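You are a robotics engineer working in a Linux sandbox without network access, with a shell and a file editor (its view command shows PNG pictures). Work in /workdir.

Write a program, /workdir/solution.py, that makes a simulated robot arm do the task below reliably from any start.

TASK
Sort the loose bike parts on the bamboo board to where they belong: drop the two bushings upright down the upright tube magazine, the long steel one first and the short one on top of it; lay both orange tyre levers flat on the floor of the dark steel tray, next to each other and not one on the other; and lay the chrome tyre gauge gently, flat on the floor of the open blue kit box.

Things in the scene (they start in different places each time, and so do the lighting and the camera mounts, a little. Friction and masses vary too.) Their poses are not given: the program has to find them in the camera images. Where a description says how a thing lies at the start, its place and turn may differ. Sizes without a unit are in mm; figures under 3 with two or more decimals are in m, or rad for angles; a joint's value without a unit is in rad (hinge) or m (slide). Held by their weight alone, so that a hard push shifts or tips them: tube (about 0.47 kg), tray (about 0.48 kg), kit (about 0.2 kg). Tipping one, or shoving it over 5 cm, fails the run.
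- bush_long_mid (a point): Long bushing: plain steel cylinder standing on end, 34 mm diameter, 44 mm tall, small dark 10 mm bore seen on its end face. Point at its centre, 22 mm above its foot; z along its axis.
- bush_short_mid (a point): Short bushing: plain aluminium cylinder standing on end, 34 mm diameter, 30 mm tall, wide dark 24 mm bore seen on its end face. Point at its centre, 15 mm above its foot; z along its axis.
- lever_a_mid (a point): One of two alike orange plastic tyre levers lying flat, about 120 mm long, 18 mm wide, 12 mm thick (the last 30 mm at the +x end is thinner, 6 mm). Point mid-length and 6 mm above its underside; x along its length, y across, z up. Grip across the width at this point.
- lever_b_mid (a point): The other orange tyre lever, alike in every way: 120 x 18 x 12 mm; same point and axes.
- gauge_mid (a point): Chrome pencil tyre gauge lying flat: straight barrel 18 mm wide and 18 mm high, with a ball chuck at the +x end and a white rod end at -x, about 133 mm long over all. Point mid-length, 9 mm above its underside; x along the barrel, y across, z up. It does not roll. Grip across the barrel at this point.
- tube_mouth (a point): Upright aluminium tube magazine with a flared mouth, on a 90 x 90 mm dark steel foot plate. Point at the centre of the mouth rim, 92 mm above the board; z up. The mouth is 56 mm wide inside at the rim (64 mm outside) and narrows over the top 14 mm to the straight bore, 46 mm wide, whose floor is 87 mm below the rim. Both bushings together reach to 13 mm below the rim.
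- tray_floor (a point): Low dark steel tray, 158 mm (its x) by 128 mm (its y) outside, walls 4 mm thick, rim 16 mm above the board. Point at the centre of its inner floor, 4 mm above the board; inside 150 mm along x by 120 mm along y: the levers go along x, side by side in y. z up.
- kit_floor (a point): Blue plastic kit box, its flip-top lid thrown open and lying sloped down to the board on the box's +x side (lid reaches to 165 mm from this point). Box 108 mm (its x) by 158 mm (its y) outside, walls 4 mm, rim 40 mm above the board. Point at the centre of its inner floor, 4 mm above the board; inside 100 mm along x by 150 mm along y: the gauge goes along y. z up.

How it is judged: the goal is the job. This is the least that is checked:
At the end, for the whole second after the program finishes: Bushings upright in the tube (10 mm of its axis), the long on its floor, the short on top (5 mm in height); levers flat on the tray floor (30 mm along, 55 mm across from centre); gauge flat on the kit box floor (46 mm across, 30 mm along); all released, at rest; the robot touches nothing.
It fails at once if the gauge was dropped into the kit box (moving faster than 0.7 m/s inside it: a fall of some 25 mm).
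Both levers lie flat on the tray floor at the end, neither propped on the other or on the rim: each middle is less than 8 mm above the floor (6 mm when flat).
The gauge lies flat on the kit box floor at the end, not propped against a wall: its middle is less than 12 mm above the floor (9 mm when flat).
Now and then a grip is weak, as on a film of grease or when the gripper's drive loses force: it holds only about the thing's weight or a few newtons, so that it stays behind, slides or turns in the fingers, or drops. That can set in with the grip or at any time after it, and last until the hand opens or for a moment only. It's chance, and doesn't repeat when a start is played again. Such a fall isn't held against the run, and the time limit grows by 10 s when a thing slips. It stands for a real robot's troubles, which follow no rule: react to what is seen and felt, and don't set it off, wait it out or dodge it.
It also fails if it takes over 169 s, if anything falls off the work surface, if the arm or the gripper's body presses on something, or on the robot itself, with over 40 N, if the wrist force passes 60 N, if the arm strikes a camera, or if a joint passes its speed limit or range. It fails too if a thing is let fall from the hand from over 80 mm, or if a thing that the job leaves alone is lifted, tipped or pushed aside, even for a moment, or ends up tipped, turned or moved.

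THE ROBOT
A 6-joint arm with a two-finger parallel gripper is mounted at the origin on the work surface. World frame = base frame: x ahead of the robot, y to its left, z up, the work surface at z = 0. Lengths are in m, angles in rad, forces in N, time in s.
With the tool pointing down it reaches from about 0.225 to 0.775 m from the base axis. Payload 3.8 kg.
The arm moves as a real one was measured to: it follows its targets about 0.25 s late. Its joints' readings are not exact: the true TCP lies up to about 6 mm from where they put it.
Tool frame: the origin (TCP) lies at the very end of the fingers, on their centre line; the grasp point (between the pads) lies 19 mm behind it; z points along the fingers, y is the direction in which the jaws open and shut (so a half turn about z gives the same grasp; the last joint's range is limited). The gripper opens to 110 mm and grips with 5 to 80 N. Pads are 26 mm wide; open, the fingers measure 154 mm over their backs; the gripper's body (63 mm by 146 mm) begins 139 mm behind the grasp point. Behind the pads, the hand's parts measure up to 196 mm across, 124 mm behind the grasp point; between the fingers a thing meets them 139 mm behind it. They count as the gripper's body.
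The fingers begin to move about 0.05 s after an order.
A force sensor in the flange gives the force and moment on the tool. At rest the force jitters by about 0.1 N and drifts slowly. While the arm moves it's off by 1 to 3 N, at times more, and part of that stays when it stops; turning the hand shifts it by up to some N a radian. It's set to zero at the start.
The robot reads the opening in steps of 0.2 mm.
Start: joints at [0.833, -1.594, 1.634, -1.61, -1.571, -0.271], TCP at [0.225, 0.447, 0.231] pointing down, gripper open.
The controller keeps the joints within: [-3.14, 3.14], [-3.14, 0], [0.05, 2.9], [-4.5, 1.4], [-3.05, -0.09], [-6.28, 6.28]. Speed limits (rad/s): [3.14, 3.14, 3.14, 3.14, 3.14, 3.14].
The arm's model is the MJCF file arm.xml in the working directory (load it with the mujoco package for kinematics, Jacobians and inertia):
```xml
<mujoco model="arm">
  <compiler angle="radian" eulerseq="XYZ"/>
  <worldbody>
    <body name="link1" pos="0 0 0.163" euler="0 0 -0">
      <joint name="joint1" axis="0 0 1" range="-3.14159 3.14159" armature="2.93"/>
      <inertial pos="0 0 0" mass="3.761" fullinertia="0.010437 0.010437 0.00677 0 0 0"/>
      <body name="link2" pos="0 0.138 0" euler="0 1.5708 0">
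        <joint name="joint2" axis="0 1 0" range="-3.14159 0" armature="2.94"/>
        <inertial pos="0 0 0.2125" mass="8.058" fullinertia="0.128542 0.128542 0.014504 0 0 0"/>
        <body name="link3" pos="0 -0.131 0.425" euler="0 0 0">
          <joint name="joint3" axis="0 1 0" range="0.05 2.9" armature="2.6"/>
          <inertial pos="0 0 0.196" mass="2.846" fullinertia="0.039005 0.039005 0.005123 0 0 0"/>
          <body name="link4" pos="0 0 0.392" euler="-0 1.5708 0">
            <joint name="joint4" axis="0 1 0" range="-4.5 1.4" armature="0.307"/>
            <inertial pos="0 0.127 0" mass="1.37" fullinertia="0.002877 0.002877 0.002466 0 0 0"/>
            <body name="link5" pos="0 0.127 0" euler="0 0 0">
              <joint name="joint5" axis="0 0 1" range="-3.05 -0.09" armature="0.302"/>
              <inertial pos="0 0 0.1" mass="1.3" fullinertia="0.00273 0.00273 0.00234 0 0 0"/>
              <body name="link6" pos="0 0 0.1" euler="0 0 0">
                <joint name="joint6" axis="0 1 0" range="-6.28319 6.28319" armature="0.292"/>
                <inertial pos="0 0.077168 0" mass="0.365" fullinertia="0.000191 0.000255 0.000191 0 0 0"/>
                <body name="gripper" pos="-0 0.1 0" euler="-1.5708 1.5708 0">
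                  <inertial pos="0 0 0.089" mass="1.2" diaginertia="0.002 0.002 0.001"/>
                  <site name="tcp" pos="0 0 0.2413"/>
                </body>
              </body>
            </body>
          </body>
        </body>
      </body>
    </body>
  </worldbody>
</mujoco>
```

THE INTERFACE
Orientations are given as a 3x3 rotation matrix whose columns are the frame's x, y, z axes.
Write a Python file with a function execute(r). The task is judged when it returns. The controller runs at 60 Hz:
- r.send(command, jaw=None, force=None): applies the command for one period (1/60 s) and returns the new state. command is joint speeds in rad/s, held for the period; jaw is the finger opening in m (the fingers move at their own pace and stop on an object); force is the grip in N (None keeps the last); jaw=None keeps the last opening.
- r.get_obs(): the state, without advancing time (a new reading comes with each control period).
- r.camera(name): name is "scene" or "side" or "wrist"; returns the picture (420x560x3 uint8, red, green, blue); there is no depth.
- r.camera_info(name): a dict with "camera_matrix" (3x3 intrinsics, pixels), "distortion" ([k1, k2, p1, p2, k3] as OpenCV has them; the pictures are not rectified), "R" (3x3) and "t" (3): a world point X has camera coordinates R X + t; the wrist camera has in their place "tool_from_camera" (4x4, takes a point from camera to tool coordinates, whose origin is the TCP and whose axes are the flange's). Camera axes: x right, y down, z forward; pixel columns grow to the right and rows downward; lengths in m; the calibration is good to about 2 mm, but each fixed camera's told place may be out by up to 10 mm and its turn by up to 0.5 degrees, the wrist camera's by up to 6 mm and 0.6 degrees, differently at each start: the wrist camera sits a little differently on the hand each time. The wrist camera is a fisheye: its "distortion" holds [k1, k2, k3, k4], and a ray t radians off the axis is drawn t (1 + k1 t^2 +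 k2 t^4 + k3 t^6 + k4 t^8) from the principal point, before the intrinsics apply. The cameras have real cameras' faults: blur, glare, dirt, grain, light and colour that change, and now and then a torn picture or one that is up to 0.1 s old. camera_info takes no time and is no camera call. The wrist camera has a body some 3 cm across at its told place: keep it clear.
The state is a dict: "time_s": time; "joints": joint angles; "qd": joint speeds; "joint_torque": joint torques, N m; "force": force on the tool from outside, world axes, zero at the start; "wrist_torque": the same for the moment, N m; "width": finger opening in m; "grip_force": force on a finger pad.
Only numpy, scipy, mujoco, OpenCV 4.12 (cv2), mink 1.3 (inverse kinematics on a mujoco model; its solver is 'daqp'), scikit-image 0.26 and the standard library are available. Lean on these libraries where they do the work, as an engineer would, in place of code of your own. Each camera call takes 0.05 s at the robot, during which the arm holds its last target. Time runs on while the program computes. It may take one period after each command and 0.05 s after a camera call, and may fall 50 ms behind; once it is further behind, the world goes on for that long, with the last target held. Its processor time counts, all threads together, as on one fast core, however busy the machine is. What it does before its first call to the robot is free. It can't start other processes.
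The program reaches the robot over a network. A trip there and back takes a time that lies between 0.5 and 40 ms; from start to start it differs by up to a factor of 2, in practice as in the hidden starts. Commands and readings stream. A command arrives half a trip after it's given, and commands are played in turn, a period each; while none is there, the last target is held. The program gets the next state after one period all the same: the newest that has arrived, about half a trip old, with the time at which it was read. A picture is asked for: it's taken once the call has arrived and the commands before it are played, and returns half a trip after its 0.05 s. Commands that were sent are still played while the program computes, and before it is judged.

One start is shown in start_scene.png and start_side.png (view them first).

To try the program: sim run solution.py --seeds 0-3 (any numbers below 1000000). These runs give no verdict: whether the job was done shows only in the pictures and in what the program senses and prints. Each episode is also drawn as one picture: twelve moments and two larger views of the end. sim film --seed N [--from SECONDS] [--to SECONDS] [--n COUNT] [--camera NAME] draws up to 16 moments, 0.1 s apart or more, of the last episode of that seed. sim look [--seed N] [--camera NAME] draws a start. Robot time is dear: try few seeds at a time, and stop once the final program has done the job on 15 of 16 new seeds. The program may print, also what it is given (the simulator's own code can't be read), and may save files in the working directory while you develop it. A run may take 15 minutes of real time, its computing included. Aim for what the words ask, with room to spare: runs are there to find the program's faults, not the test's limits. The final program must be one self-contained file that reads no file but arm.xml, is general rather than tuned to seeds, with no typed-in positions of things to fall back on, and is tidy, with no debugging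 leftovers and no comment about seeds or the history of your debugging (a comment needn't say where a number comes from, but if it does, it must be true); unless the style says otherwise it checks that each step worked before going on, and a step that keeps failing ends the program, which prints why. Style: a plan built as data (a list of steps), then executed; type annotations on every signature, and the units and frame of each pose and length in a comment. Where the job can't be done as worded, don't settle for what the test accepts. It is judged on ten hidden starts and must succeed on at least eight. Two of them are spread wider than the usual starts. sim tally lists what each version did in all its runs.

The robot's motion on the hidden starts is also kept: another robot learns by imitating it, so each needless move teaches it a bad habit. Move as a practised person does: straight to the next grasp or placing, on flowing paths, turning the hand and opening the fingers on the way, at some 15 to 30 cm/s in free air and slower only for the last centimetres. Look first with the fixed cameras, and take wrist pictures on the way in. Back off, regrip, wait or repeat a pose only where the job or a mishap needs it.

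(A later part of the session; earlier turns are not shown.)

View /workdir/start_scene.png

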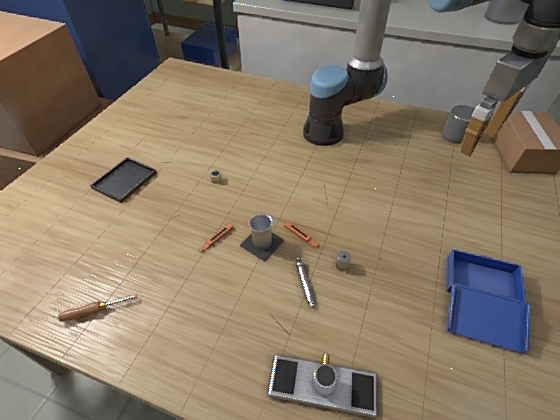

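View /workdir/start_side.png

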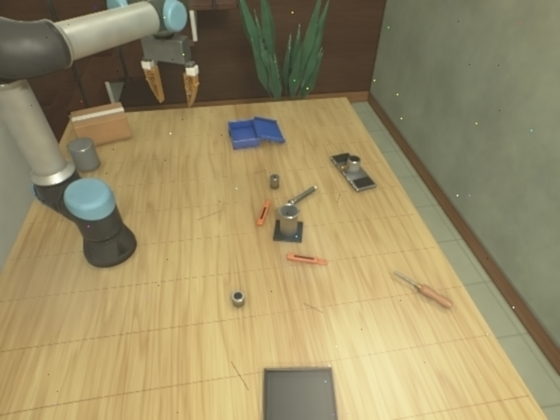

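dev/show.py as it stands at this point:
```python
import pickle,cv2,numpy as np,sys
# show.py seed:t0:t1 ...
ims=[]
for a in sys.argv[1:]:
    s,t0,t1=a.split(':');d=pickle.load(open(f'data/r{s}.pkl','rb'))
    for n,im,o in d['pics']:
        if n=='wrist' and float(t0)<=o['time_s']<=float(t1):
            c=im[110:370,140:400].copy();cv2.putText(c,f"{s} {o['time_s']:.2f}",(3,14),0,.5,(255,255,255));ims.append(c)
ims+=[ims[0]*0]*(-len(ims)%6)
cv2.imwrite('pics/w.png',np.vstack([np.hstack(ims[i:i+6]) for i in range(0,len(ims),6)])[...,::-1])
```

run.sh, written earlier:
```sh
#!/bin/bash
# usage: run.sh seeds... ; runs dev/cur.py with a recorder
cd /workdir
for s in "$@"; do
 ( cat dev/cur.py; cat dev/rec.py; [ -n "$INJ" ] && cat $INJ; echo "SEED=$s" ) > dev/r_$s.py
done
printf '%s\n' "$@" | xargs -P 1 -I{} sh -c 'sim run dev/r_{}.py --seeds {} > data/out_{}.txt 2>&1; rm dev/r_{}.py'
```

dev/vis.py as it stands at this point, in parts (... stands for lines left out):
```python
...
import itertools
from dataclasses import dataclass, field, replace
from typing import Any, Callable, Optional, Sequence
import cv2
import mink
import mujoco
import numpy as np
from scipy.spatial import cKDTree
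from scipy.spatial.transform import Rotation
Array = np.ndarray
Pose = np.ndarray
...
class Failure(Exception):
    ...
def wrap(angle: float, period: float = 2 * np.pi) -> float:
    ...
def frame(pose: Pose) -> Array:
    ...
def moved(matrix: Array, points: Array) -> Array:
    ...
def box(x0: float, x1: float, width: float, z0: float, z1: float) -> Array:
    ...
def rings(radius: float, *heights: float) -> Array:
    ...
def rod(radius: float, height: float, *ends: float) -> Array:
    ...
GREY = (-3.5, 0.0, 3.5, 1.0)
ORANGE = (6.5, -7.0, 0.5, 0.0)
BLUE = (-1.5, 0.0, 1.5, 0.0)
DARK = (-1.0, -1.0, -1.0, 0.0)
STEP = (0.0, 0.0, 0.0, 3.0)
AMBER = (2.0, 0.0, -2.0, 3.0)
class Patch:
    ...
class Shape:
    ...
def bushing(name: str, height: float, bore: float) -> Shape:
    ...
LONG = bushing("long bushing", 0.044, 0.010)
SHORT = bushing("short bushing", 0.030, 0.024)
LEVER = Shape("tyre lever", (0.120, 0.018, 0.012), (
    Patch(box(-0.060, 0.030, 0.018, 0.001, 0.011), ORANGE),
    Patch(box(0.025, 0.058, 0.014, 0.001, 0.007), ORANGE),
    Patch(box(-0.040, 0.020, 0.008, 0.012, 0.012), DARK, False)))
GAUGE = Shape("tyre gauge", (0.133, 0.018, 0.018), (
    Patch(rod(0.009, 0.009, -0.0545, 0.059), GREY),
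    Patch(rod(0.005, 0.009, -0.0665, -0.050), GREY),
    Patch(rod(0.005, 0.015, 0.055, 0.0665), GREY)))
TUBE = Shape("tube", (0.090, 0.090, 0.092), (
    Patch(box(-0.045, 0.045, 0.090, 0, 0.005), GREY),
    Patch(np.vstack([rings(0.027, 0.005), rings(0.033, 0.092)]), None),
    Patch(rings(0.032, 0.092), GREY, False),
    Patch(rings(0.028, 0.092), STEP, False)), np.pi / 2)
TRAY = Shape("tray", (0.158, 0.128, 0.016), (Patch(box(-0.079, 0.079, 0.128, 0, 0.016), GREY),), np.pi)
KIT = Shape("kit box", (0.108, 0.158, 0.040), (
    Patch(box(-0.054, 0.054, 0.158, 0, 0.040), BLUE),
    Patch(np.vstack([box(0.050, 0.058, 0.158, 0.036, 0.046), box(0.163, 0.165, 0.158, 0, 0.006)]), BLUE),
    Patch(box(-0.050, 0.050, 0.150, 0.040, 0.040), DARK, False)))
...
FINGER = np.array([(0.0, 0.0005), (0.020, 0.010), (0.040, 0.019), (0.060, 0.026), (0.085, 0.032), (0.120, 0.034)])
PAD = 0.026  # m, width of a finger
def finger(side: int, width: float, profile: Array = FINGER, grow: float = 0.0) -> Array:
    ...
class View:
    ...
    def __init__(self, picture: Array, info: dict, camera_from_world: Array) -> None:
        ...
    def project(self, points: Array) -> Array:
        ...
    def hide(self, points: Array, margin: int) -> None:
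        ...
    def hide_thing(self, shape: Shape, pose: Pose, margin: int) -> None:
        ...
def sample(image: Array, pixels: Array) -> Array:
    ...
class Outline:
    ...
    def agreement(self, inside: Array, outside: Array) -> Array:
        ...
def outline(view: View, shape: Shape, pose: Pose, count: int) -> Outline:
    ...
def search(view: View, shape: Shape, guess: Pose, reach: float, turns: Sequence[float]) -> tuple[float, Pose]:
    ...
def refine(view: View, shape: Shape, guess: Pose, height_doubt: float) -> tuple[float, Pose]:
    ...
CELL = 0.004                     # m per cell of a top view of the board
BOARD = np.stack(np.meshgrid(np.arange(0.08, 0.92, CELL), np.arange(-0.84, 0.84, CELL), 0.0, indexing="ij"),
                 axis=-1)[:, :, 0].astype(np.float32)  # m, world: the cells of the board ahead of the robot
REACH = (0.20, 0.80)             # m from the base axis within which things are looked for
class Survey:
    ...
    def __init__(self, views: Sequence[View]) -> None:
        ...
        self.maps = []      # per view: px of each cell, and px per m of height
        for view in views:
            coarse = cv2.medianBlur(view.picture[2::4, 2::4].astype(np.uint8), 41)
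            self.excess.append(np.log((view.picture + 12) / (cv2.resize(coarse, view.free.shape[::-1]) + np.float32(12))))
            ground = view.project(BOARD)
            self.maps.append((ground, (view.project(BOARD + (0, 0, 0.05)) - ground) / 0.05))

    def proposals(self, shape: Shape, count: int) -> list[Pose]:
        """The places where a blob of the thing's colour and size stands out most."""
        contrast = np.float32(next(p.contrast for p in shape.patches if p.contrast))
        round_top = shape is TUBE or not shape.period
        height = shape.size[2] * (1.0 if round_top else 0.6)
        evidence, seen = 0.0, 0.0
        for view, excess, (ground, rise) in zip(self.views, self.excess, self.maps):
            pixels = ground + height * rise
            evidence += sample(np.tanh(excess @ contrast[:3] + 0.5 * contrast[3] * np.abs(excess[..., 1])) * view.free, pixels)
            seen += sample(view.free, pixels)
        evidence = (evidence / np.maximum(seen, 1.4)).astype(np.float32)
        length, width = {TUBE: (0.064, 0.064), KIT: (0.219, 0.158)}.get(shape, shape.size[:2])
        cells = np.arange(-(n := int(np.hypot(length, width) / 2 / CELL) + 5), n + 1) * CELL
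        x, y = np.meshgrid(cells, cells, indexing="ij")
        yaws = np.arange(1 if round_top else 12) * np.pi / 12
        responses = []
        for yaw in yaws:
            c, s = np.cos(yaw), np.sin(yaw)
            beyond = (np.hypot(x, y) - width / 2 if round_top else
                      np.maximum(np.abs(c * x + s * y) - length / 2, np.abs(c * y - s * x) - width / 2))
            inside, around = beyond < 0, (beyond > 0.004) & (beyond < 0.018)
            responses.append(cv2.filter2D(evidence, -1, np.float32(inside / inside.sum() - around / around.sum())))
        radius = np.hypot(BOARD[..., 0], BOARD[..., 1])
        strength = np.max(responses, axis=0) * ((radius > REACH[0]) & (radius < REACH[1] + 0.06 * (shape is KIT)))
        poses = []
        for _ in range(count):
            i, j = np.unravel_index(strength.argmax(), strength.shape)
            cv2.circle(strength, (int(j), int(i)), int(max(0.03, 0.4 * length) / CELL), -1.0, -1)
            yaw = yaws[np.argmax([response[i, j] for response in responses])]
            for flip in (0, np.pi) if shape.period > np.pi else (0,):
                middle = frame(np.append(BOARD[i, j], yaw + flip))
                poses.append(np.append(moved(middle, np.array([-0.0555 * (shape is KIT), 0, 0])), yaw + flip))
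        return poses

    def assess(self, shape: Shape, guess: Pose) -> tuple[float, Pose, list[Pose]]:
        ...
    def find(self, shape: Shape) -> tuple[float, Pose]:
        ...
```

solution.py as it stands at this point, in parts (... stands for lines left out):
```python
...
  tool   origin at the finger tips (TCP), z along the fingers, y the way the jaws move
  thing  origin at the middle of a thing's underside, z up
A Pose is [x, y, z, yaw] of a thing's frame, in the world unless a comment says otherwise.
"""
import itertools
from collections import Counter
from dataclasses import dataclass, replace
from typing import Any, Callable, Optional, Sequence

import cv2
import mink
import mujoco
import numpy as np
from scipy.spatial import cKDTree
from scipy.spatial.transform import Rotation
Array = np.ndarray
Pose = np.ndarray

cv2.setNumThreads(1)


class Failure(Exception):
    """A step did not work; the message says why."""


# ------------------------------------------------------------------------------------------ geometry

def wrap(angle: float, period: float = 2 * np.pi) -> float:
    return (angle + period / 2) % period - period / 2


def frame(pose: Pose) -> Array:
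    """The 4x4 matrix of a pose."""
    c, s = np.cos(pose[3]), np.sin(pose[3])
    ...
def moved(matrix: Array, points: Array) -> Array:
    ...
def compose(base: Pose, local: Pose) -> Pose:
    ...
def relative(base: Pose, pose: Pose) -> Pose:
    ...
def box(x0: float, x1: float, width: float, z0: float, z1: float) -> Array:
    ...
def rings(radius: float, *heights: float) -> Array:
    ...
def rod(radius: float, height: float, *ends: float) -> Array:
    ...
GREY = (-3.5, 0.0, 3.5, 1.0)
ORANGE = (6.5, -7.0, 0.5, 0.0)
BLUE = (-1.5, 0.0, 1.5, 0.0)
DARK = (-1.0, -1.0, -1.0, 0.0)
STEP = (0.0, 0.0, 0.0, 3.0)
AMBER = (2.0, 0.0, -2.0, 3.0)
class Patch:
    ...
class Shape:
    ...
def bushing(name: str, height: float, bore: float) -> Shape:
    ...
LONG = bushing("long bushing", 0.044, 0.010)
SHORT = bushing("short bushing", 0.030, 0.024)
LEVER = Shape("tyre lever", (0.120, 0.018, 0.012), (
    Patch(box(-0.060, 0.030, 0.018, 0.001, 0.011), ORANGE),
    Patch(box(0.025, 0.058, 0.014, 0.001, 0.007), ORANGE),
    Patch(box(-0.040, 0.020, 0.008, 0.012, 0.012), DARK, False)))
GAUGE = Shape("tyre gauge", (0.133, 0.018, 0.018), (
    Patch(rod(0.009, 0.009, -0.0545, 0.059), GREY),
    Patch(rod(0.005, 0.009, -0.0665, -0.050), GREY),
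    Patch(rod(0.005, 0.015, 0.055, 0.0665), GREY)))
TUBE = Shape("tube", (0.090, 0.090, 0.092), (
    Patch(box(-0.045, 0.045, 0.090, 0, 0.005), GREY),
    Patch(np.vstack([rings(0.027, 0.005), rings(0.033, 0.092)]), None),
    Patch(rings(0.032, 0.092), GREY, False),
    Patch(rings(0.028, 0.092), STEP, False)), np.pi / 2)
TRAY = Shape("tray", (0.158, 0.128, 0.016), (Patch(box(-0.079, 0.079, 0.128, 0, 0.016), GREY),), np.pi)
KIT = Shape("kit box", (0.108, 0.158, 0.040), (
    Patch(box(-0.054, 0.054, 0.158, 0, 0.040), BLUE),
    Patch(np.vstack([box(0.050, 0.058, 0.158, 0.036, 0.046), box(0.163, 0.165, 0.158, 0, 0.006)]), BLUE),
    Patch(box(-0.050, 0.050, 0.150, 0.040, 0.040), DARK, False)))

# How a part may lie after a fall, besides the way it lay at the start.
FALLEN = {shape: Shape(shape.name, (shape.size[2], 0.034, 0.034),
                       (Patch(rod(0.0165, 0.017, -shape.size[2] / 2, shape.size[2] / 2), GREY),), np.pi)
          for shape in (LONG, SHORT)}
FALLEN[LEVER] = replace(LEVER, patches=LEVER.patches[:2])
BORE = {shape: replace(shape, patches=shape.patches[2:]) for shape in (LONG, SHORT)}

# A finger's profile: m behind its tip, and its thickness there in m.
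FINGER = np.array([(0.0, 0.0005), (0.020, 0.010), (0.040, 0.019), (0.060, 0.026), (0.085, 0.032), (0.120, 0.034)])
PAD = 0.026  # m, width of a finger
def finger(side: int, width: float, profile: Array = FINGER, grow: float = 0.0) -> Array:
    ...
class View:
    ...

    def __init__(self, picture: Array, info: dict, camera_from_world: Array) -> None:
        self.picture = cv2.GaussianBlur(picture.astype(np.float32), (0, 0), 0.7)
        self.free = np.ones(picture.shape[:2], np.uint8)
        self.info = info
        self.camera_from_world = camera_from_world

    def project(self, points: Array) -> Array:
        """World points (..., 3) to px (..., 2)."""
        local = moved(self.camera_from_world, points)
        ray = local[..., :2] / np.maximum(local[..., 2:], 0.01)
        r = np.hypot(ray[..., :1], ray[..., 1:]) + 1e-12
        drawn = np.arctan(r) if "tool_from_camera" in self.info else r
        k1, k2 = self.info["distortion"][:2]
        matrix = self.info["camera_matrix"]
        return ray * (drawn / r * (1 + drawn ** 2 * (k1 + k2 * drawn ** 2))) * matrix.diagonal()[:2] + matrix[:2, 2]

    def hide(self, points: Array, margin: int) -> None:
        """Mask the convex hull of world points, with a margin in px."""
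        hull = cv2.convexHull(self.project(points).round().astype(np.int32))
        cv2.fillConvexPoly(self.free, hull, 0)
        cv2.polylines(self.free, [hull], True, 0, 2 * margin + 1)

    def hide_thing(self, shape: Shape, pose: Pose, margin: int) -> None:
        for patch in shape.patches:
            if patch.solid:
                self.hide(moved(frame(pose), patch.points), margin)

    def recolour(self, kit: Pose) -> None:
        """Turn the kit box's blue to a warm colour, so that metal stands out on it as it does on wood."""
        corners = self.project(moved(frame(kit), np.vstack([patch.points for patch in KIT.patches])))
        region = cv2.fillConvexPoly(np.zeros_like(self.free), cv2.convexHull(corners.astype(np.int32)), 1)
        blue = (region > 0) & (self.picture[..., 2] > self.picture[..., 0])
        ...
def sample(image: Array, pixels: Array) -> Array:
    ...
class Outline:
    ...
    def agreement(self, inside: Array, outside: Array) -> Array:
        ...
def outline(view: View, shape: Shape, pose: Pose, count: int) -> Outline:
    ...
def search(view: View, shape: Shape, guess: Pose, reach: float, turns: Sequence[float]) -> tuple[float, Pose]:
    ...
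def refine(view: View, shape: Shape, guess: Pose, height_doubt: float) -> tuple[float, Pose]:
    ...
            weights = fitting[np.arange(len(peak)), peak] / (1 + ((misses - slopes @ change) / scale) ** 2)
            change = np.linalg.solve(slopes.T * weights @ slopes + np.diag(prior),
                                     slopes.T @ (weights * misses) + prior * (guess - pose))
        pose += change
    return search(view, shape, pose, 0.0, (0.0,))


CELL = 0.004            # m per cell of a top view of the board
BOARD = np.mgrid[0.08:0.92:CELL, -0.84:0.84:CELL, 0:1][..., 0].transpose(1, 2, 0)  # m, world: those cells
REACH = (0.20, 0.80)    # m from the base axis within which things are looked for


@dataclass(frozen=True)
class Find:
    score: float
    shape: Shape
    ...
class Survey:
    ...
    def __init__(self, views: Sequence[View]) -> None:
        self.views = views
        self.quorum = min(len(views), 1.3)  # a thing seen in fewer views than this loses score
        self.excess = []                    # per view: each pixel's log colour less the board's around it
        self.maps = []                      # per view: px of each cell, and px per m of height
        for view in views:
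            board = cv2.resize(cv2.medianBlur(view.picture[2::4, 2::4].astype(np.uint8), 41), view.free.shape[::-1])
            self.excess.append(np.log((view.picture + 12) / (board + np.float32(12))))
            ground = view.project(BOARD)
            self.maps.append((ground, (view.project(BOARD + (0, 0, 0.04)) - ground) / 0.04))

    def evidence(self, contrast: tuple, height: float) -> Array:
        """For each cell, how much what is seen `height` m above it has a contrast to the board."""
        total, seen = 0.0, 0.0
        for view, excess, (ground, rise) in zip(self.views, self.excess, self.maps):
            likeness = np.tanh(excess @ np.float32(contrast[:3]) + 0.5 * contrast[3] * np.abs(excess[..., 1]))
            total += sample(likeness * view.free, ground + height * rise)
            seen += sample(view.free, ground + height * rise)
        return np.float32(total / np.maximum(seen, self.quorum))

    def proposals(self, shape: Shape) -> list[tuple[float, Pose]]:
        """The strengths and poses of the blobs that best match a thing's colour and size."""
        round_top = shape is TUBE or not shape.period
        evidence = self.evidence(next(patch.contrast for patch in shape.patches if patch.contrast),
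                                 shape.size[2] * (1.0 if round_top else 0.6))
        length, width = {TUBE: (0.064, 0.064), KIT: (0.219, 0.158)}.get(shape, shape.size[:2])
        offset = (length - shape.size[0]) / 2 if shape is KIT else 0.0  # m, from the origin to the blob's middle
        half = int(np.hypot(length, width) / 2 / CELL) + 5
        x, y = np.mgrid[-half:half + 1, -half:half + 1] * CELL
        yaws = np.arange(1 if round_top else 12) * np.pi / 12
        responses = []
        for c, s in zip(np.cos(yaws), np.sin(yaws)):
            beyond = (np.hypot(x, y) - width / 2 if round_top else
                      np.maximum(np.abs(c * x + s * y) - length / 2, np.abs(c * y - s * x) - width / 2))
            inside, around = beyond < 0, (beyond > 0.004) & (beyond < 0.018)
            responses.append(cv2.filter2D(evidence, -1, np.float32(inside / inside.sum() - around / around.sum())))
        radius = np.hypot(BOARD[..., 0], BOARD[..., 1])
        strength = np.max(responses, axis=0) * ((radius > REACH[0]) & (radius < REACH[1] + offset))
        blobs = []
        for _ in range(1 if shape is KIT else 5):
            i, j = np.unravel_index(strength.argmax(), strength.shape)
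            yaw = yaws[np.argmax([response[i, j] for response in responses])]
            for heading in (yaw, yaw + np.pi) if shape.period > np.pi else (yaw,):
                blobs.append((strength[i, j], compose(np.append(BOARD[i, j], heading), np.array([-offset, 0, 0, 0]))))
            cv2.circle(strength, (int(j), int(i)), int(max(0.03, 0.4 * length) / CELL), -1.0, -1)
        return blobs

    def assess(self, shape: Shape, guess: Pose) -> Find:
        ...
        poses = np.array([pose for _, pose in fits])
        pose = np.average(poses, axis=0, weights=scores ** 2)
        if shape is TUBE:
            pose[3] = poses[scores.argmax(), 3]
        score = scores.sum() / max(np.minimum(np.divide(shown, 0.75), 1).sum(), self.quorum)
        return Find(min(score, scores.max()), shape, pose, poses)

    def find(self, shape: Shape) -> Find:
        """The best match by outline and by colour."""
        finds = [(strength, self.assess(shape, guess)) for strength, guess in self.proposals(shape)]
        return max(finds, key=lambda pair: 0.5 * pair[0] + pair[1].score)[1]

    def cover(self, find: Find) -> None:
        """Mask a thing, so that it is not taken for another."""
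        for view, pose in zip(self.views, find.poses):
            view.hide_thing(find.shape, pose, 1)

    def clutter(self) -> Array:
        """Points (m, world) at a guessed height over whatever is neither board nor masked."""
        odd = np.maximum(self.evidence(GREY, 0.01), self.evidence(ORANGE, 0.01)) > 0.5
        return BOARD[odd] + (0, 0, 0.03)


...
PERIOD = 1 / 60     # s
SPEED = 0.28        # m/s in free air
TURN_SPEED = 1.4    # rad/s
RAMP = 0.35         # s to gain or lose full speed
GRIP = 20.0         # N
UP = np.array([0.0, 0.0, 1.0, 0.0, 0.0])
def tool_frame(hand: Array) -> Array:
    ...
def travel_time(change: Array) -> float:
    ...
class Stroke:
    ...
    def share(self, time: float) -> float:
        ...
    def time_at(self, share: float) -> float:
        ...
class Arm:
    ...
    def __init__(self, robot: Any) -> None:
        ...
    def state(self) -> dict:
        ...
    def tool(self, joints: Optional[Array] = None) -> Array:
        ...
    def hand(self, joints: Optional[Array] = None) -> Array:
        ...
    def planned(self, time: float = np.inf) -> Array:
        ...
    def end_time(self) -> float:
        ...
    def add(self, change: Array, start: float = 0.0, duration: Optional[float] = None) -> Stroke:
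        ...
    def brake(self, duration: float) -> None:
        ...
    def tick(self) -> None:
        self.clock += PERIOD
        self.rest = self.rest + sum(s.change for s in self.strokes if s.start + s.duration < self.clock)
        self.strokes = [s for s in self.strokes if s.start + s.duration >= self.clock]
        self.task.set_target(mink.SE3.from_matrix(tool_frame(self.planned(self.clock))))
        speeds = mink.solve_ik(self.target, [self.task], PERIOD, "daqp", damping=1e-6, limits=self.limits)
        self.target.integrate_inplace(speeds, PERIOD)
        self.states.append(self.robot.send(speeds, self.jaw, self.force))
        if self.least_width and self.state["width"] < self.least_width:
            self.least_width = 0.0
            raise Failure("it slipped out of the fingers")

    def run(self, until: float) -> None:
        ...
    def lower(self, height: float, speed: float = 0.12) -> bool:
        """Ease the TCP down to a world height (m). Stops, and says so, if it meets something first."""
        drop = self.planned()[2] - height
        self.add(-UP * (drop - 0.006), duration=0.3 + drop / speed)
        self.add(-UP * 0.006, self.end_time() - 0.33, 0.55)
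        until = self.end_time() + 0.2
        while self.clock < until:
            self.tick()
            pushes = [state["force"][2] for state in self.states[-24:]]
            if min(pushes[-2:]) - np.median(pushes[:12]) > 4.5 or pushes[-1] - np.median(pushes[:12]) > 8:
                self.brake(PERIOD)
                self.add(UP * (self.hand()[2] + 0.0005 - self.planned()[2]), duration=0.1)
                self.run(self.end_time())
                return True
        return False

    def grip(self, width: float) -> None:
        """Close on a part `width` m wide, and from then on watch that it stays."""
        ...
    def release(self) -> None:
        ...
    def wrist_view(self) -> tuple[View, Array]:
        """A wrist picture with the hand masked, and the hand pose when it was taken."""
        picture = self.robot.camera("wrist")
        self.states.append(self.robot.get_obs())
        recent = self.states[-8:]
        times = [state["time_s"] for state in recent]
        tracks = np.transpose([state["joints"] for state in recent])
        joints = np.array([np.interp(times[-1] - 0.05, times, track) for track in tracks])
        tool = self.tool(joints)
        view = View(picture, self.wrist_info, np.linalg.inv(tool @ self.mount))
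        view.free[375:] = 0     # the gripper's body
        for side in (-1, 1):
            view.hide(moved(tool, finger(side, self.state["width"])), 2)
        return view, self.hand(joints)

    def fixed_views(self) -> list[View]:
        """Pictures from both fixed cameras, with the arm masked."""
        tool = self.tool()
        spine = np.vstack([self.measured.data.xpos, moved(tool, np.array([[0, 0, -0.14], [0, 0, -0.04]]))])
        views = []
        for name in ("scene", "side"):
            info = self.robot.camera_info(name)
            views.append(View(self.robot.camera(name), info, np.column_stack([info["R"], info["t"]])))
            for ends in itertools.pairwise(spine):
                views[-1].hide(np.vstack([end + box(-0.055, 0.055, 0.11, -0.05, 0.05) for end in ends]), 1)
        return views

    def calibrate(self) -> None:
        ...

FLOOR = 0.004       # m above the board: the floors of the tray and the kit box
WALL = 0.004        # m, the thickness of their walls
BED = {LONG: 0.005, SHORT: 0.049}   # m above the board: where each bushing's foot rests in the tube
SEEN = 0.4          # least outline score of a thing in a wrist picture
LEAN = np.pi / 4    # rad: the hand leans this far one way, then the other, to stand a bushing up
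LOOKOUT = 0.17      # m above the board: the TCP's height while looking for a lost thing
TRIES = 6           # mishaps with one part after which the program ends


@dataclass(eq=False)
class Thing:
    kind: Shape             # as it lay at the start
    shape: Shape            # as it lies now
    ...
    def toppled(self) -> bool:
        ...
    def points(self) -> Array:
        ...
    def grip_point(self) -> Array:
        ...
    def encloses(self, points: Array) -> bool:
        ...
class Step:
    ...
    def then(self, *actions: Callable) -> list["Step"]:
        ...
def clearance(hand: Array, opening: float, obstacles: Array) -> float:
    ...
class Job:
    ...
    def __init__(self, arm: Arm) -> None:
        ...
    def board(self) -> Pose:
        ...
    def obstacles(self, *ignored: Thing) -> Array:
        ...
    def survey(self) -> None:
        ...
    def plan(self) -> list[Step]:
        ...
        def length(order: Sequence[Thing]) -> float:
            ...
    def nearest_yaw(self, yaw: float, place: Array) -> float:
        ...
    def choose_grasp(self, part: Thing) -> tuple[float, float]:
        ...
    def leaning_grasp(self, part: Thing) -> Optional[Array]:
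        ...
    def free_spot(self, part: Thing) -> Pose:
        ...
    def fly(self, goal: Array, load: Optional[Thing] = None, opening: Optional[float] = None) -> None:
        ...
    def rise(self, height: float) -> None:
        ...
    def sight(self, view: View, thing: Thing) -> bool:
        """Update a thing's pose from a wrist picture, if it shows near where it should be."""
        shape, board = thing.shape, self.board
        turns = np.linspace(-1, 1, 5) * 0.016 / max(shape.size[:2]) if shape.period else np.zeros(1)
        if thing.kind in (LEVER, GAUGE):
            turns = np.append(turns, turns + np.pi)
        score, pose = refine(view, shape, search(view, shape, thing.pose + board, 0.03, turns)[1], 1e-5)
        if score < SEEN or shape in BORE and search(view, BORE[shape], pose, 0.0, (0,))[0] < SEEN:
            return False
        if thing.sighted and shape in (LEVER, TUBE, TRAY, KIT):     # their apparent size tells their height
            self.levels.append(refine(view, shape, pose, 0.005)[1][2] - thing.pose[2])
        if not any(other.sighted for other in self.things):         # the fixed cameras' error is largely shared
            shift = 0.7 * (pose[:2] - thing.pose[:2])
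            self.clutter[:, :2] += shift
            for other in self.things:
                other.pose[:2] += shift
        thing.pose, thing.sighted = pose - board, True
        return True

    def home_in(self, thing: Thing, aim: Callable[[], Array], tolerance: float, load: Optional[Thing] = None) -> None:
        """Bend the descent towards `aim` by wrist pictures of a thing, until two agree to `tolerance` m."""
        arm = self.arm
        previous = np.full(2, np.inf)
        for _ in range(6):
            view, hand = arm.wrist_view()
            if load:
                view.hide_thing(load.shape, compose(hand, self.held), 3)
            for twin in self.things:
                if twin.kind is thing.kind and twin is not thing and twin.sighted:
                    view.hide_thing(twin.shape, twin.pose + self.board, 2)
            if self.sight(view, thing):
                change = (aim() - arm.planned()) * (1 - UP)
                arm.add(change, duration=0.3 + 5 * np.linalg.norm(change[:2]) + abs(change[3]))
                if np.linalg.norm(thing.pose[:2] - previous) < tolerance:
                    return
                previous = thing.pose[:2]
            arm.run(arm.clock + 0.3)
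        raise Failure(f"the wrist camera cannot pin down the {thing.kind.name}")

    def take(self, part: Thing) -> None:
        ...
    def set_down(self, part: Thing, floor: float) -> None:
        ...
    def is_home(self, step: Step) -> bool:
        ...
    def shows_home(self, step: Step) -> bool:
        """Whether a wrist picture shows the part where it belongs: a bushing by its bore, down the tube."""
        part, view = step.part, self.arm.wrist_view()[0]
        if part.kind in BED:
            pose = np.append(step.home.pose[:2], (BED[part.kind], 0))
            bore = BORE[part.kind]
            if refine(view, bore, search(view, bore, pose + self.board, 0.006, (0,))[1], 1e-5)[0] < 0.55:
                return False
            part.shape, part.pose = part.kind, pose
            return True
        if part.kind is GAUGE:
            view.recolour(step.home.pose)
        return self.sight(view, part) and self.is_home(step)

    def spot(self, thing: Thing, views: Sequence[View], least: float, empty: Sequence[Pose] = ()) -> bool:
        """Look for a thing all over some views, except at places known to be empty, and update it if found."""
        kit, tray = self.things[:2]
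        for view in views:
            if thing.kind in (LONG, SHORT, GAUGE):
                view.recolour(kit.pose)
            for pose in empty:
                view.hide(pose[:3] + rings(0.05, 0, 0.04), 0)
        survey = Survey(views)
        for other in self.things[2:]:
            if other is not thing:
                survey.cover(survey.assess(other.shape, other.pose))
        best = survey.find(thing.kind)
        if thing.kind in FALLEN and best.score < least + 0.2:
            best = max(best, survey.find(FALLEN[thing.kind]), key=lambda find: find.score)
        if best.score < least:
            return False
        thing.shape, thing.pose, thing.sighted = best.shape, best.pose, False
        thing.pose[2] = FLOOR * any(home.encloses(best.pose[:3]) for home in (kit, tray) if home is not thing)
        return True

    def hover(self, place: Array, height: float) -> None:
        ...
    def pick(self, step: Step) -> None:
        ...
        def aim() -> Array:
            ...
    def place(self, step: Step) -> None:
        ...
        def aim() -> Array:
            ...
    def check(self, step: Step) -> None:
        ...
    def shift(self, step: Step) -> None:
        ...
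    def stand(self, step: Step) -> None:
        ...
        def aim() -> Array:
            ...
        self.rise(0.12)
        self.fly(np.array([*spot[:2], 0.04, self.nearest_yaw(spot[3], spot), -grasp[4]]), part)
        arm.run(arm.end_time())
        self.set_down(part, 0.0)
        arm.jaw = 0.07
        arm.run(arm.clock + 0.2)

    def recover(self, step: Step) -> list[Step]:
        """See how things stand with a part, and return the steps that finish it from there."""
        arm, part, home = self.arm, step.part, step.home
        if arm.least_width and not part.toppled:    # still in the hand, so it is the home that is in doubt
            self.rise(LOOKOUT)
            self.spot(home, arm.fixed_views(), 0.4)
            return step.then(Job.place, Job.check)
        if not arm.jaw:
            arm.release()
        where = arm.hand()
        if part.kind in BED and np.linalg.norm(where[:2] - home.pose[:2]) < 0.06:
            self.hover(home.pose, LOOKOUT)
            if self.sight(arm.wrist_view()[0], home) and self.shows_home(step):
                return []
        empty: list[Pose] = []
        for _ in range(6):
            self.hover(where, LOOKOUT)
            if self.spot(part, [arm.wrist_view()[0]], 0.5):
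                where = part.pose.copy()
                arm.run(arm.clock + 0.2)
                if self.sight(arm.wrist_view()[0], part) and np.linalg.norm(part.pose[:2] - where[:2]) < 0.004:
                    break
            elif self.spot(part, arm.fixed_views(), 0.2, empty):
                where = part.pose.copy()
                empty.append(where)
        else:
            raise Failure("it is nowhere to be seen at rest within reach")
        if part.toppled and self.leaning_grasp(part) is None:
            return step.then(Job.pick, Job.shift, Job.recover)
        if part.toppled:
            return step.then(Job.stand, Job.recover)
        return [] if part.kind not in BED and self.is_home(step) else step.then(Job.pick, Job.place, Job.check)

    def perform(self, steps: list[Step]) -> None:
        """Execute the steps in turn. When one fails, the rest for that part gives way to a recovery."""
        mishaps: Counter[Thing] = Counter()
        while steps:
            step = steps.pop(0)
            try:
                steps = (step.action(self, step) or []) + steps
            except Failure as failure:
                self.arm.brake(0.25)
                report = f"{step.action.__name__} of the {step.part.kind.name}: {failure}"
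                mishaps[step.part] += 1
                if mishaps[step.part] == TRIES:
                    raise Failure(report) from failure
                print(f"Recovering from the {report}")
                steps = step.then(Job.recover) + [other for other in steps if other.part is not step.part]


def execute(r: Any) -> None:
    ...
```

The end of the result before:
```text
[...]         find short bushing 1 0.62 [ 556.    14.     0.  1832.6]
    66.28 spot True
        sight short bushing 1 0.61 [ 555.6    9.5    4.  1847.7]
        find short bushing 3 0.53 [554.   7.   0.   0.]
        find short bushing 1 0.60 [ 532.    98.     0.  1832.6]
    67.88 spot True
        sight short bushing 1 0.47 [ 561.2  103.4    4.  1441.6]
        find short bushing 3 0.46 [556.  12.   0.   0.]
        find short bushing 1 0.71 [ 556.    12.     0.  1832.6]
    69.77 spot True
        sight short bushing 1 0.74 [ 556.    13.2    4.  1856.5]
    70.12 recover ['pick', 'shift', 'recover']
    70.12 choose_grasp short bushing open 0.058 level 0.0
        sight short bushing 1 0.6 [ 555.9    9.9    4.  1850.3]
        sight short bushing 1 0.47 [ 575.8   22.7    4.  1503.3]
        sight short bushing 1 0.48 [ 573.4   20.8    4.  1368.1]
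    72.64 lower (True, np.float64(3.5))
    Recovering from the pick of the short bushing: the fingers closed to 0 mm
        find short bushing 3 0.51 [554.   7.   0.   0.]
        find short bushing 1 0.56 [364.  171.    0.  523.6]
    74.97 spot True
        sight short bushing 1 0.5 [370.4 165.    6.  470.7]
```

```bash
cd /workdir; python dev/show.py 16:32:33 16:45:63; sim film --seed 16 --from 43 --to 53 --n 12 --camera scene
```

View /workdir/pics/w.png

```text
picture: /workdir/pics/part_0_16.png
```

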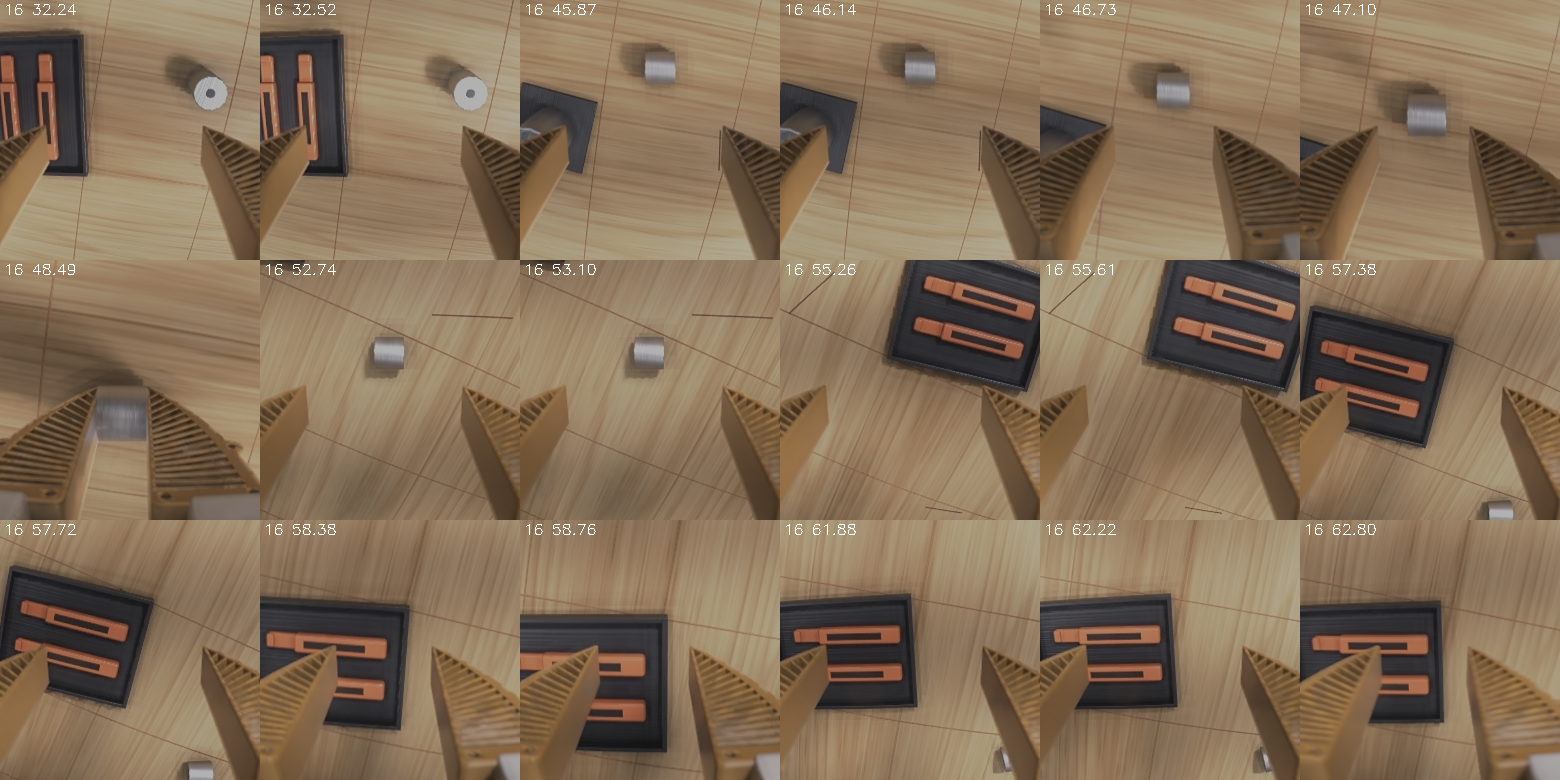

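```bash
cd /workdir; cat > dev/ed.py <<'E'
s=open('solution.py').read()
def rep(a,b):
    global s
    assert s.count(a)==1,(s.count(a),a)
    s=s.replace(a,b)
def save(): open('solution.py','w').write(s)
E
PYTHONPATH=dev python - <<'E'
from ed import *
rep('''    def hide(self, points: Array, margin: int) -> None:
        """Mask the convex hull of world points, with a margin in px."""
        hull = cv2.convexHull(self.project(points).round().astype(np.int32))
        cv2.fillConvexPoly(self.free, hull, 0)
        cv2.polylines(self.free, [hull], True, 0, 2 * margin + 1)

    def hide_thing(self, shape: Shape, pose: Pose, margin: int) -> None:
        for patch in shape.patches:
            if patch.solid:
                self.hide(moved(frame(pose), patch.points), margin)
''','''    def hide(self, points: Array, margin: float = 0.002, filled: bool = True) -> None:
        """Mask the convex hull of world points, or only its border, with a margin in m."""
        hull = cv2.convexHull(self.project(points).clip(-2000, 2000).round().astype(np.int32))
        distance = np.linalg.norm(moved(self.camera_from_world, points.mean(0)))
        cv2.polylines(self.free, [hull], True, 0, 1 + round(2 * margin * self.info["camera_matrix"][0, 0] / distance))
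        if filled:
            cv2.fillConvexPoly(self.free, hull, 0)

    def hide_thing(self, shape: Shape, pose: Pose, margin: float = 0.002, filled: bool = True) -> None:
        for patch in shape.patches:
            if patch.solid:
                self.hide(moved(frame(pose), patch.points), margin, filled)
''')
rep('''    def cover(self, find: Find) -> None:
        """Mask a thing, so that it is not taken for another."""''','''    def cover(self, find: Find, margin: float = 0.003, filled: bool = True) -> None:
        """Mask a thing, or only its outline, with a margin in m, so that it is not taken for another."""''')
rep("view.hide_thing(find.shape, pose, 1)","view.hide_thing(find.shape, pose, margin, filled)")
rep('self.state["width"])), 2)','self.state["width"])), 0.001)')
rep("for end in ends]), 1)","for end in ends]))")
rep("compose(hand, self.held), 3)","compose(hand, self.held))")
rep("twin.pose + self.board, 2)","twin.pose + self.board)")
rep("rings(0.05, 0, 0.04), 0)","rings(0.05, 0, 0.04))")
rep('''        for other in self.things[2:]:
            if other is not thing:
                survey.cover(survey.assess(other.shape, other.pose))
        best = survey.find(thing.kind)
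''','''        for other in self.things:
            if other is not thing:
                survey.cover(survey.assess(other.shape, other.pose), 0.005, other not in (kit, tray))
        best = survey.find(thing.kind, 12)
''')
rep('''        for view in views:
            if thing.kind in (LONG, SHORT, GAUGE):
                view.recolour(kit.pose)
            for pose in empty:
                view.hide(pose[:3] + rings(0.05, 0, 0.04))
        survey = Survey(views)
        for other in self.things:
            if other is not thing:
                survey.cover(survey.assess(other.shape, other.pose), 0.005, other not in (kit, tray))
''','''        survey = Survey(views)
        for other in self.things:
            if other is not thing:
                survey.cover(survey.assess(other.shape, other.pose), 0.005, other not in (kit, tray))
        for view in views:
            if thing.kind in (LONG, SHORT, GAUGE):
                view.recolour(kit.pose)
            for pose in empty:
                view.hide(pose[:3] + rings(0.05, 0, 0.04))
''')
rep('''        self.excess = []                    # per view: each pixel's log colour less the board's around it
''','')
rep('''            board = cv2.resize(cv2.medianBlur(view.picture[2::4, 2::4].astype(np.uint8), 41), view.free.shape[::-1])
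            self.excess.append(np.log((view.picture + 12) / (board + np.float32(12))))
''','')
rep('''        for view, excess, (ground, rise) in zip(self.views, self.excess, self.maps):
            likeness = np.tanh(excess @ np.float32(contrast[:3]) + 0.5 * contrast[3] * np.abs(excess[..., 1]))''','''        for view, (ground, rise) in zip(self.views, self.maps):
            likeness = np.tanh(view.excess @ np.float32(contrast[:3]) + 0.5 * contrast[3] * np.abs(view.excess[..., 1]))''')
rep('''    def project(self''','''    @cached_property
    def excess(self) -> Array:
        """Each pixel's log colour less that of the board around it."""
        board = cv2.resize(cv2.medianBlur(self.picture[2::4, 2::4].astype(np.uint8), 41), self.free.shape[::-1])
        return np.log((self.picture + 12) / (board + np.float32(12)))

    def project(self''')
rep("from typing import","from functools import cached_property\nfrom typing import")
rep("survey.find(FALLEN[thing.kind])","survey.find(FALLEN[thing.kind], 12)")
rep("def proposals(self, shape: Shape)","def proposals(self, shape: Shape, count: int)")
rep("1 if shape is KIT else 5","1 if shape is KIT else count")
rep('''def find(self, shape: Shape) -> Find:
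        """The best match by outline and by colour."""''','''def find(self, shape: Shape, count: int = 5) -> Find:
        """The best match, by outline and by colour, among `count` likely places."""''')
rep("self.proposals(shape)]","self.proposals(shape, count)]")
rep('''        radius = np.hypot(BOARD[..., 0], BOARD[..., 1])
        strength = np.max(responses, axis=0) * ((radius > REACH[0]) & (radius < REACH[1] + offset))''','''        strength = np.max(responses, axis=0) * ((RADIUS > REACH[0]) & (RADIUS < REACH[1] + offset))''')
rep("REACH = (0.20","RADIUS = np.hypot(BOARD[..., 0], BOARD[..., 1])     # m from the base axis\nREACH = (0.20")
rep("BOARD[odd] +","BOARD[odd & (RADIUS < REACH[1] + 0.05)] +")
rep('''

CELL = 0.004''','''

def lying_axis(view: View, pose: Pose) -> float:
    """The world heading of a toppled bushing's axis: the direction in which its shine varies least."""
    yaws = np.arange(36) * np.pi / 36
    lines = np.mgrid[-0.011:0.0111:0.002, -0.008:0.0081:0.004, 0:1][..., 0].T + (0, 0, 0.024)   # m, thing frame
    spread = [sample(view.picture, view.project(moved(frame(np.append(pose[:3], yaw)), lines))).std(1).sum()
              for yaw in yaws]
    return float(yaws[np.argmin(spread)])


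CELL = 0.004''')
rep('''        turns = np.linspace(-1, 1, 5) * 0.016 / max(shape.size[:2]) if shape.period else np.zeros(1)
''','''        steps = 0 if not shape.period else 2 if thing.sighted else 4
        turns = np.arange(-steps, steps + 1) * 0.008 / max(shape.size[:2])
''')
rep('''            return False
        if thing.sighted and shape''','''            return False
        if thing.toppled:
            pose[3] = lying_axis(view, pose)
        if thing.sighted and shape''')
rep('''        mishaps: Counter[Thing] = Counter()
        while steps:
            step = steps.pop(0)
''','''        recoveries: Counter[Thing] = Counter()
        report = ""
        while steps:
            step = steps.pop(0)
            recoveries[step.part] += step.action is Job.recover
            if recoveries[step.part] > TRIES:
                raise Failure(f"could not recover from the {report}")
''')
rep('''                mishaps[step.part] += 1
                if mishaps[step.part] == TRIES:
                    raise Failure(report) from failure
''','')
rep("# mishaps with one part after which","# recoveries of one part after which")
save()
E
echo "DROPS={'short bushing':0.9}" >> dev/inj.py; INJ=dev/inj.py dev/run.sh 16; head -2 data/out_16.txt; grep Recov data/out_16.txt; sed -n '/choose_grasp short/,$p' data/out_16.txt | cut -c1-150 | head -70
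```

```text
seed 16: ran (47.68 s, 0.63 s of it while the program computed)
  peaks (forces smoothed over 0.04 s; joint_speed as a share of its limit): {'wrist_N': 3.87, 'joint_speed': 0.39}
    Recovering from the place of the short bushing: it slipped out of the fingers
    Recovering from the place of the short bushing: it slipped out of the fingers
    29.91 choose_grasp short bushing open 0.058 level -0.2
        sight short bushing 3 0.94 [679.5 204.3  -0.2   0. ]
        sight short bushing 3 0.93 [679.4 203.7  -0.2   0. ]
    32.96 lower (False, np.float64(1.0))
        take short bushing 3 0.92 [679.4 203.4  -0.2   0. ]
    Recovering from the place of the short bushing: it slipped out of the fingers
        find short bushing 3 0.90 [680. 204.   0.   0.]
    35.25 spot True
        sight short bushing 3 0.93 [679.5 205.1  -0.2   0. ]
    35.52 recover ['pick', 'place', 'check']
    35.52 choose_grasp short bushing open 0.058 level -0.2
        sight short bushing 3 0.92 [679.8 205.   -0.2   0. ]
        sight short bushing 3 0.94 [679.1 204.9  -0.2   0. ]
    37.45 lower (False, np.float64(1.0))
        take short bushing 3 0.87 [679.1 204.6  -0.2   0. ]
    Recovering from the place of the short bushing: it slipped out of the fingers
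        find short bushing 3 0.88 [680. 208.   0.   0.]
    39.77 spot True
        sight short bushing 3 0.93 [679.2 206.6  -0.2   0. ]
    40.11 recover ['pick', 'place', 'check']
    40.11 choose_grasp short bushing open 0.058 level -0.2
        sight short bushing 3 0.93 [679.  206.5  -0.2   0. ]
        sight short bushing 3 0.94 [678.8 206.4  -0.2   0. ]
    42.02 lower (False, np.float64(1.0))
        take short bushing 3 0.87 [678.8 206.1  -0.2   0. ]
        sight tube 4 0.52 [496.1 500.2  -0.2 -78.8]
        sight tube 4 0.62 [496.3 501.2  -0.2 -85.7]
    45.49 lower (False, np.float64(0.9))
        shows_home short bushing 1 0.98 [497.5 502.4  48.8  -0. ]
    45.84 shows_home True
    Done: each part was seen in its place.
seed 16 drawn, picture: /workdir/pics/film_31_16.png
1 run
```

```bash
cd /workdir; PYTHONPATH=dev python - <<'E'
from ed import *
rep('''the message says why."""
''','''the message says why."""


class Slip(Failure):
    """The held part has left the fingers."""
''')
rep('raise Failure("it slipped','raise Slip("it slipped')
rep('''    def recover(self''','''    def regrasp(self, step: Step) -> list[Step]:
        """After a slip, take the part again at once if it has only stayed behind."""
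        arm, part = self.arm, step.part
        arm.jaw = part.shape.size[1] + 0.024
        arm.run(arm.end_time() + 0.1)
        nearby = np.linalg.norm(arm.hand()[:2] - part.pose[:2]) < 0.12
        if nearby and not part.toppled and self.sight(arm.wrist_view()[0], part):
            return step.then(Job.pick, Job.place, Job.check)
        return step.then(Job.recover)

    def recover(self''')
rep("step.action is Job.recover","step.action in (Job.regrasp, Job.recover)")
rep('''                steps = step.then(Job.recover) + [other''','''                remedy = Job.regrasp if isinstance(failure, Slip) else Job.recover
                steps = step.then(remedy) + [other''')
rep("TRIES = 6 ","TRIES = 8 ")
# recolour wherever metal is sighted
rep('''        if part.kind is GAUGE:
            view.recolour(step.home.pose)
''','')
rep('''        shape, board = thing.shape, self.board
''','''        shape, board, kit = thing.shape, self.board, self.things[0]
        if thing.kind in METAL and kit.encloses(thing.pose[:3]):
            view.recolour(kit.pose)
''')
rep("thing.kind in (LONG, SHORT, GAUGE)","thing.kind in METAL")
rep("\n# How a part may lie","METAL = (LONG, SHORT, GAUGE)\n\n# How a part may lie")
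save()
E
cat > dev/inj.py <<'E'
# test harness: lets a part go once, a set time after it is gripped
_take=Job.take;_at=[1e9,None]
def _t(self,part):
    _take(self,part);_at[:]=1e9,None
    if DROPS.get(part.kind.name) and not part.toppled:_at[:]=self.arm.state['time_s']+DROPS[part.kind.name][0],part.kind.name
Job.take=_t
_send=_R.send
def _s2(s,c,jaw=None,force=None):
    o=s.r.get_obs();on=_at[0]<o['time_s']<_at[0]+.2
    if on and _at[1] and o['grip_force']>5 and o['width']>.01: DROPS[_at[1]].pop(0);_at[1]=None;print('INJECT')
    return _send(s,c,(0.06 if on else jaw),force)
_R.send=_s2
E
(cat dev/inj.py; echo "DROPS={'short bushing':[0.9],'long bushing':[1.1]}") > dev/i1.py; INJ=dev/i1.py dev/run.sh 16 12; for s in 16 12; do grep -v -E "(sight|take|find|choose_grasp) (tyre|tray|kit|tube)|calib|lower \(False|take |sight .* bushing 3" data/out_$s.txt | cut -c1-150 | head -70; done
```

```text
seed 16: ran (49.46 s, 0.71 s of it while the program computed)
  peaks (forces smoothed over 0.04 s; joint_speed as a share of its limit): {'wrist_N': 3.85, 'joint_speed': 0.39}
  printed:
        find short bushing 3 0.72 [681.5 210.9   0.    0. ]
        find long bushing 3 0.78 [ 676.5 -250.8    0.     0. ]
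    8.81 shows_home True
    15.43 shows_home True
    21.29 shows_home True
    21.29 choose_grasp long bushing open 0.058 level -0.0
    INJECT
    Recovering from the place of the long bushing: it slipped out of the fingers
        find long bushing 3 0.63 [624. -60.   0.   0.]
        find long bushing 1 0.37 [ 615.   -79.     0.  1047.2]
    27.92 spot True
    28.29 recover ['pick', 'place', 'check']
    28.29 choose_grasp long bushing open 0.058 level -0.0
        shows_home long bushing 1 0.94 [495.3 495.2   4.9  -0. ]
    35.36 shows_home True
    35.36 choose_grasp short bushing open 0.058 level -0.1
    INJECT
    Recovering from the place of the short bushing: it slipped out of the fingers
        find short bushing 3 0.86 [604. 332.   0.   0.]
    41.71 spot True
    41.99 recover ['pick', 'place', 'check']
    41.99 choose_grasp short bushing open 0.058 level -0.1
        shows_home short bushing 1 0.97 [494.4 504.2  48.9  -0. ]
    47.61 shows_home True
    Done: each part was seen in its place.
seed 16 drawn, picture: /workdir/pics/film_32_16.png
1 run
seed 12: stopped at 155.14 s: the program stopped with an error, or used up its computing time (155.14 s, 5.71 s of it while the program computed)
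  peaks (forces smoothed over 0.04 s; joint_speed as a share of its limit): {'wrist_N': 21.88, 'joint_speed': 0.56}
  printed:
        find short bushing 3 0.77 [688.3 198.7   0.    0. ]
        find long bushing 3 0.80 [ 601.  -121.8    0.     0. ]
    9.72 shows_home True
    Recovering from the place of the tyre lever: it slipped out of the fingers
    15.11 spot True
    15.51 recover ['pick', 'place', 'check']
    21.52 shows_home True
    27.19 shows_home True
    27.19 choose_grasp long bushing open 0.058 level -0.3
    INJECT
    Recovering from the place of the long bushing: it slipped out of the fingers
        find long bushing 3 0.26 [515.  65.   0.   0.]
        find long bushing 1 0.33 [ 216.  -131.     0.   665.4]
    33.41 spot False
        find long bushing 3 0.47 [544.1 121.8   0.    0. ]
    33.41 spot True
        find long bushing 3 0.19 [ 225. -193.    0.    0.]
        find long bushing 1 0.33 [ 228.  -218.     0.   665.4]
    35.30 spot False
        find long bushing 3 0.47 [619.2 106.    0.    0. ]
    35.30 spot True
        find long bushing 3 0.49 [765. 152.   0.   0.]
        find long bushing 1 0.46 [ 779.  156.    0. 2618.]
    37.17 spot False
        find long bushing 3 0.44 [ 455.4 -559.3    0.     0. ]
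    37.17 spot True
        find long bushing 3 0.46 [ 422. -590.    0.    0.]
        find long bushing 1 0.53 [ 432.  -579.     0.  1450.8]
    41.21 spot True
        sight long bushing 1 0.33 [ 432.5 -583.7    3.7 1591.2]
        find long bushing 3 0.46 [ 436. -593.    0.    0.]
        find long bushing 1 0.49 [ 410.  -579.     0.  1690.8]
    42.95 spot False
        find long bushing 3 0.33 [  89. -795.    0.    0.]
        find long bushing 1 0.52 [ 492.5  326.1    0.  1429. ]
    42.95 spot True
        find long bushing 3 0.25 [485. 332.   0.   0.]
        find long bushing 1 0.65 [ 493.   321.     0.  1832.6]
    47.83 spot True
        sight long bushing 1 0.68 [ 494.1  321.2   -0.3 1763.2]
    48.20 recover ['pick', 'shift', 'recover']
    48.20 choose_grasp long bushing open 0.058 level -0.3
        sight long bushing 1 0.61 [ 495.5  320.9   -0.3 1772.5]
        sight long bushing 1 0.62 [ 495.4  320.7   -0.3 1764.7]
    53.73 shift []
        find long bushing 3 0.26 [338. 156.   0.   0.]
        find long bushing 1 0.54 [ 344.   169.     0.  2094.4]
    55.29 spot True
        sight long bushing 1 0.54 [ 344.6  168.9   -0.3 2050.9]
    55.66 recover ['stand', 'recover']
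    64.22 lower (True, np.float64(1.3))
    64.53 stand []
        find long bushing 3 0.86 [344. 168.   0.   0.]
    67.01 spot True
    67.29 recover ['pick', 'place', 'check']
    67.29 choose_grasp long bushing open 0.058 level -0.3
        shows_home long bushing 1 0.97 [470.5 502.6   5.   -0. ]
    73.18 shows_home True
    73.18 choose_grasp short bushing open 0.058 level 0.0
    INJECT
    Recovering from the place of the short bushing: it slipped out of the fingers
        find short bushing 3 0.28 [658. 331.   0.   0.]
        find short bushing 1 0.61 [ 668.   319.     0.  1952.6]
    79.67 spot True
        sight short bushing 1 0.63 [ 666.6  318.2   -0.  1928. ]
    80.06 recover ['pick', 'shift', 'recover']
    80.06 choose_grasp short bushing open 0.058 level 0.0
```

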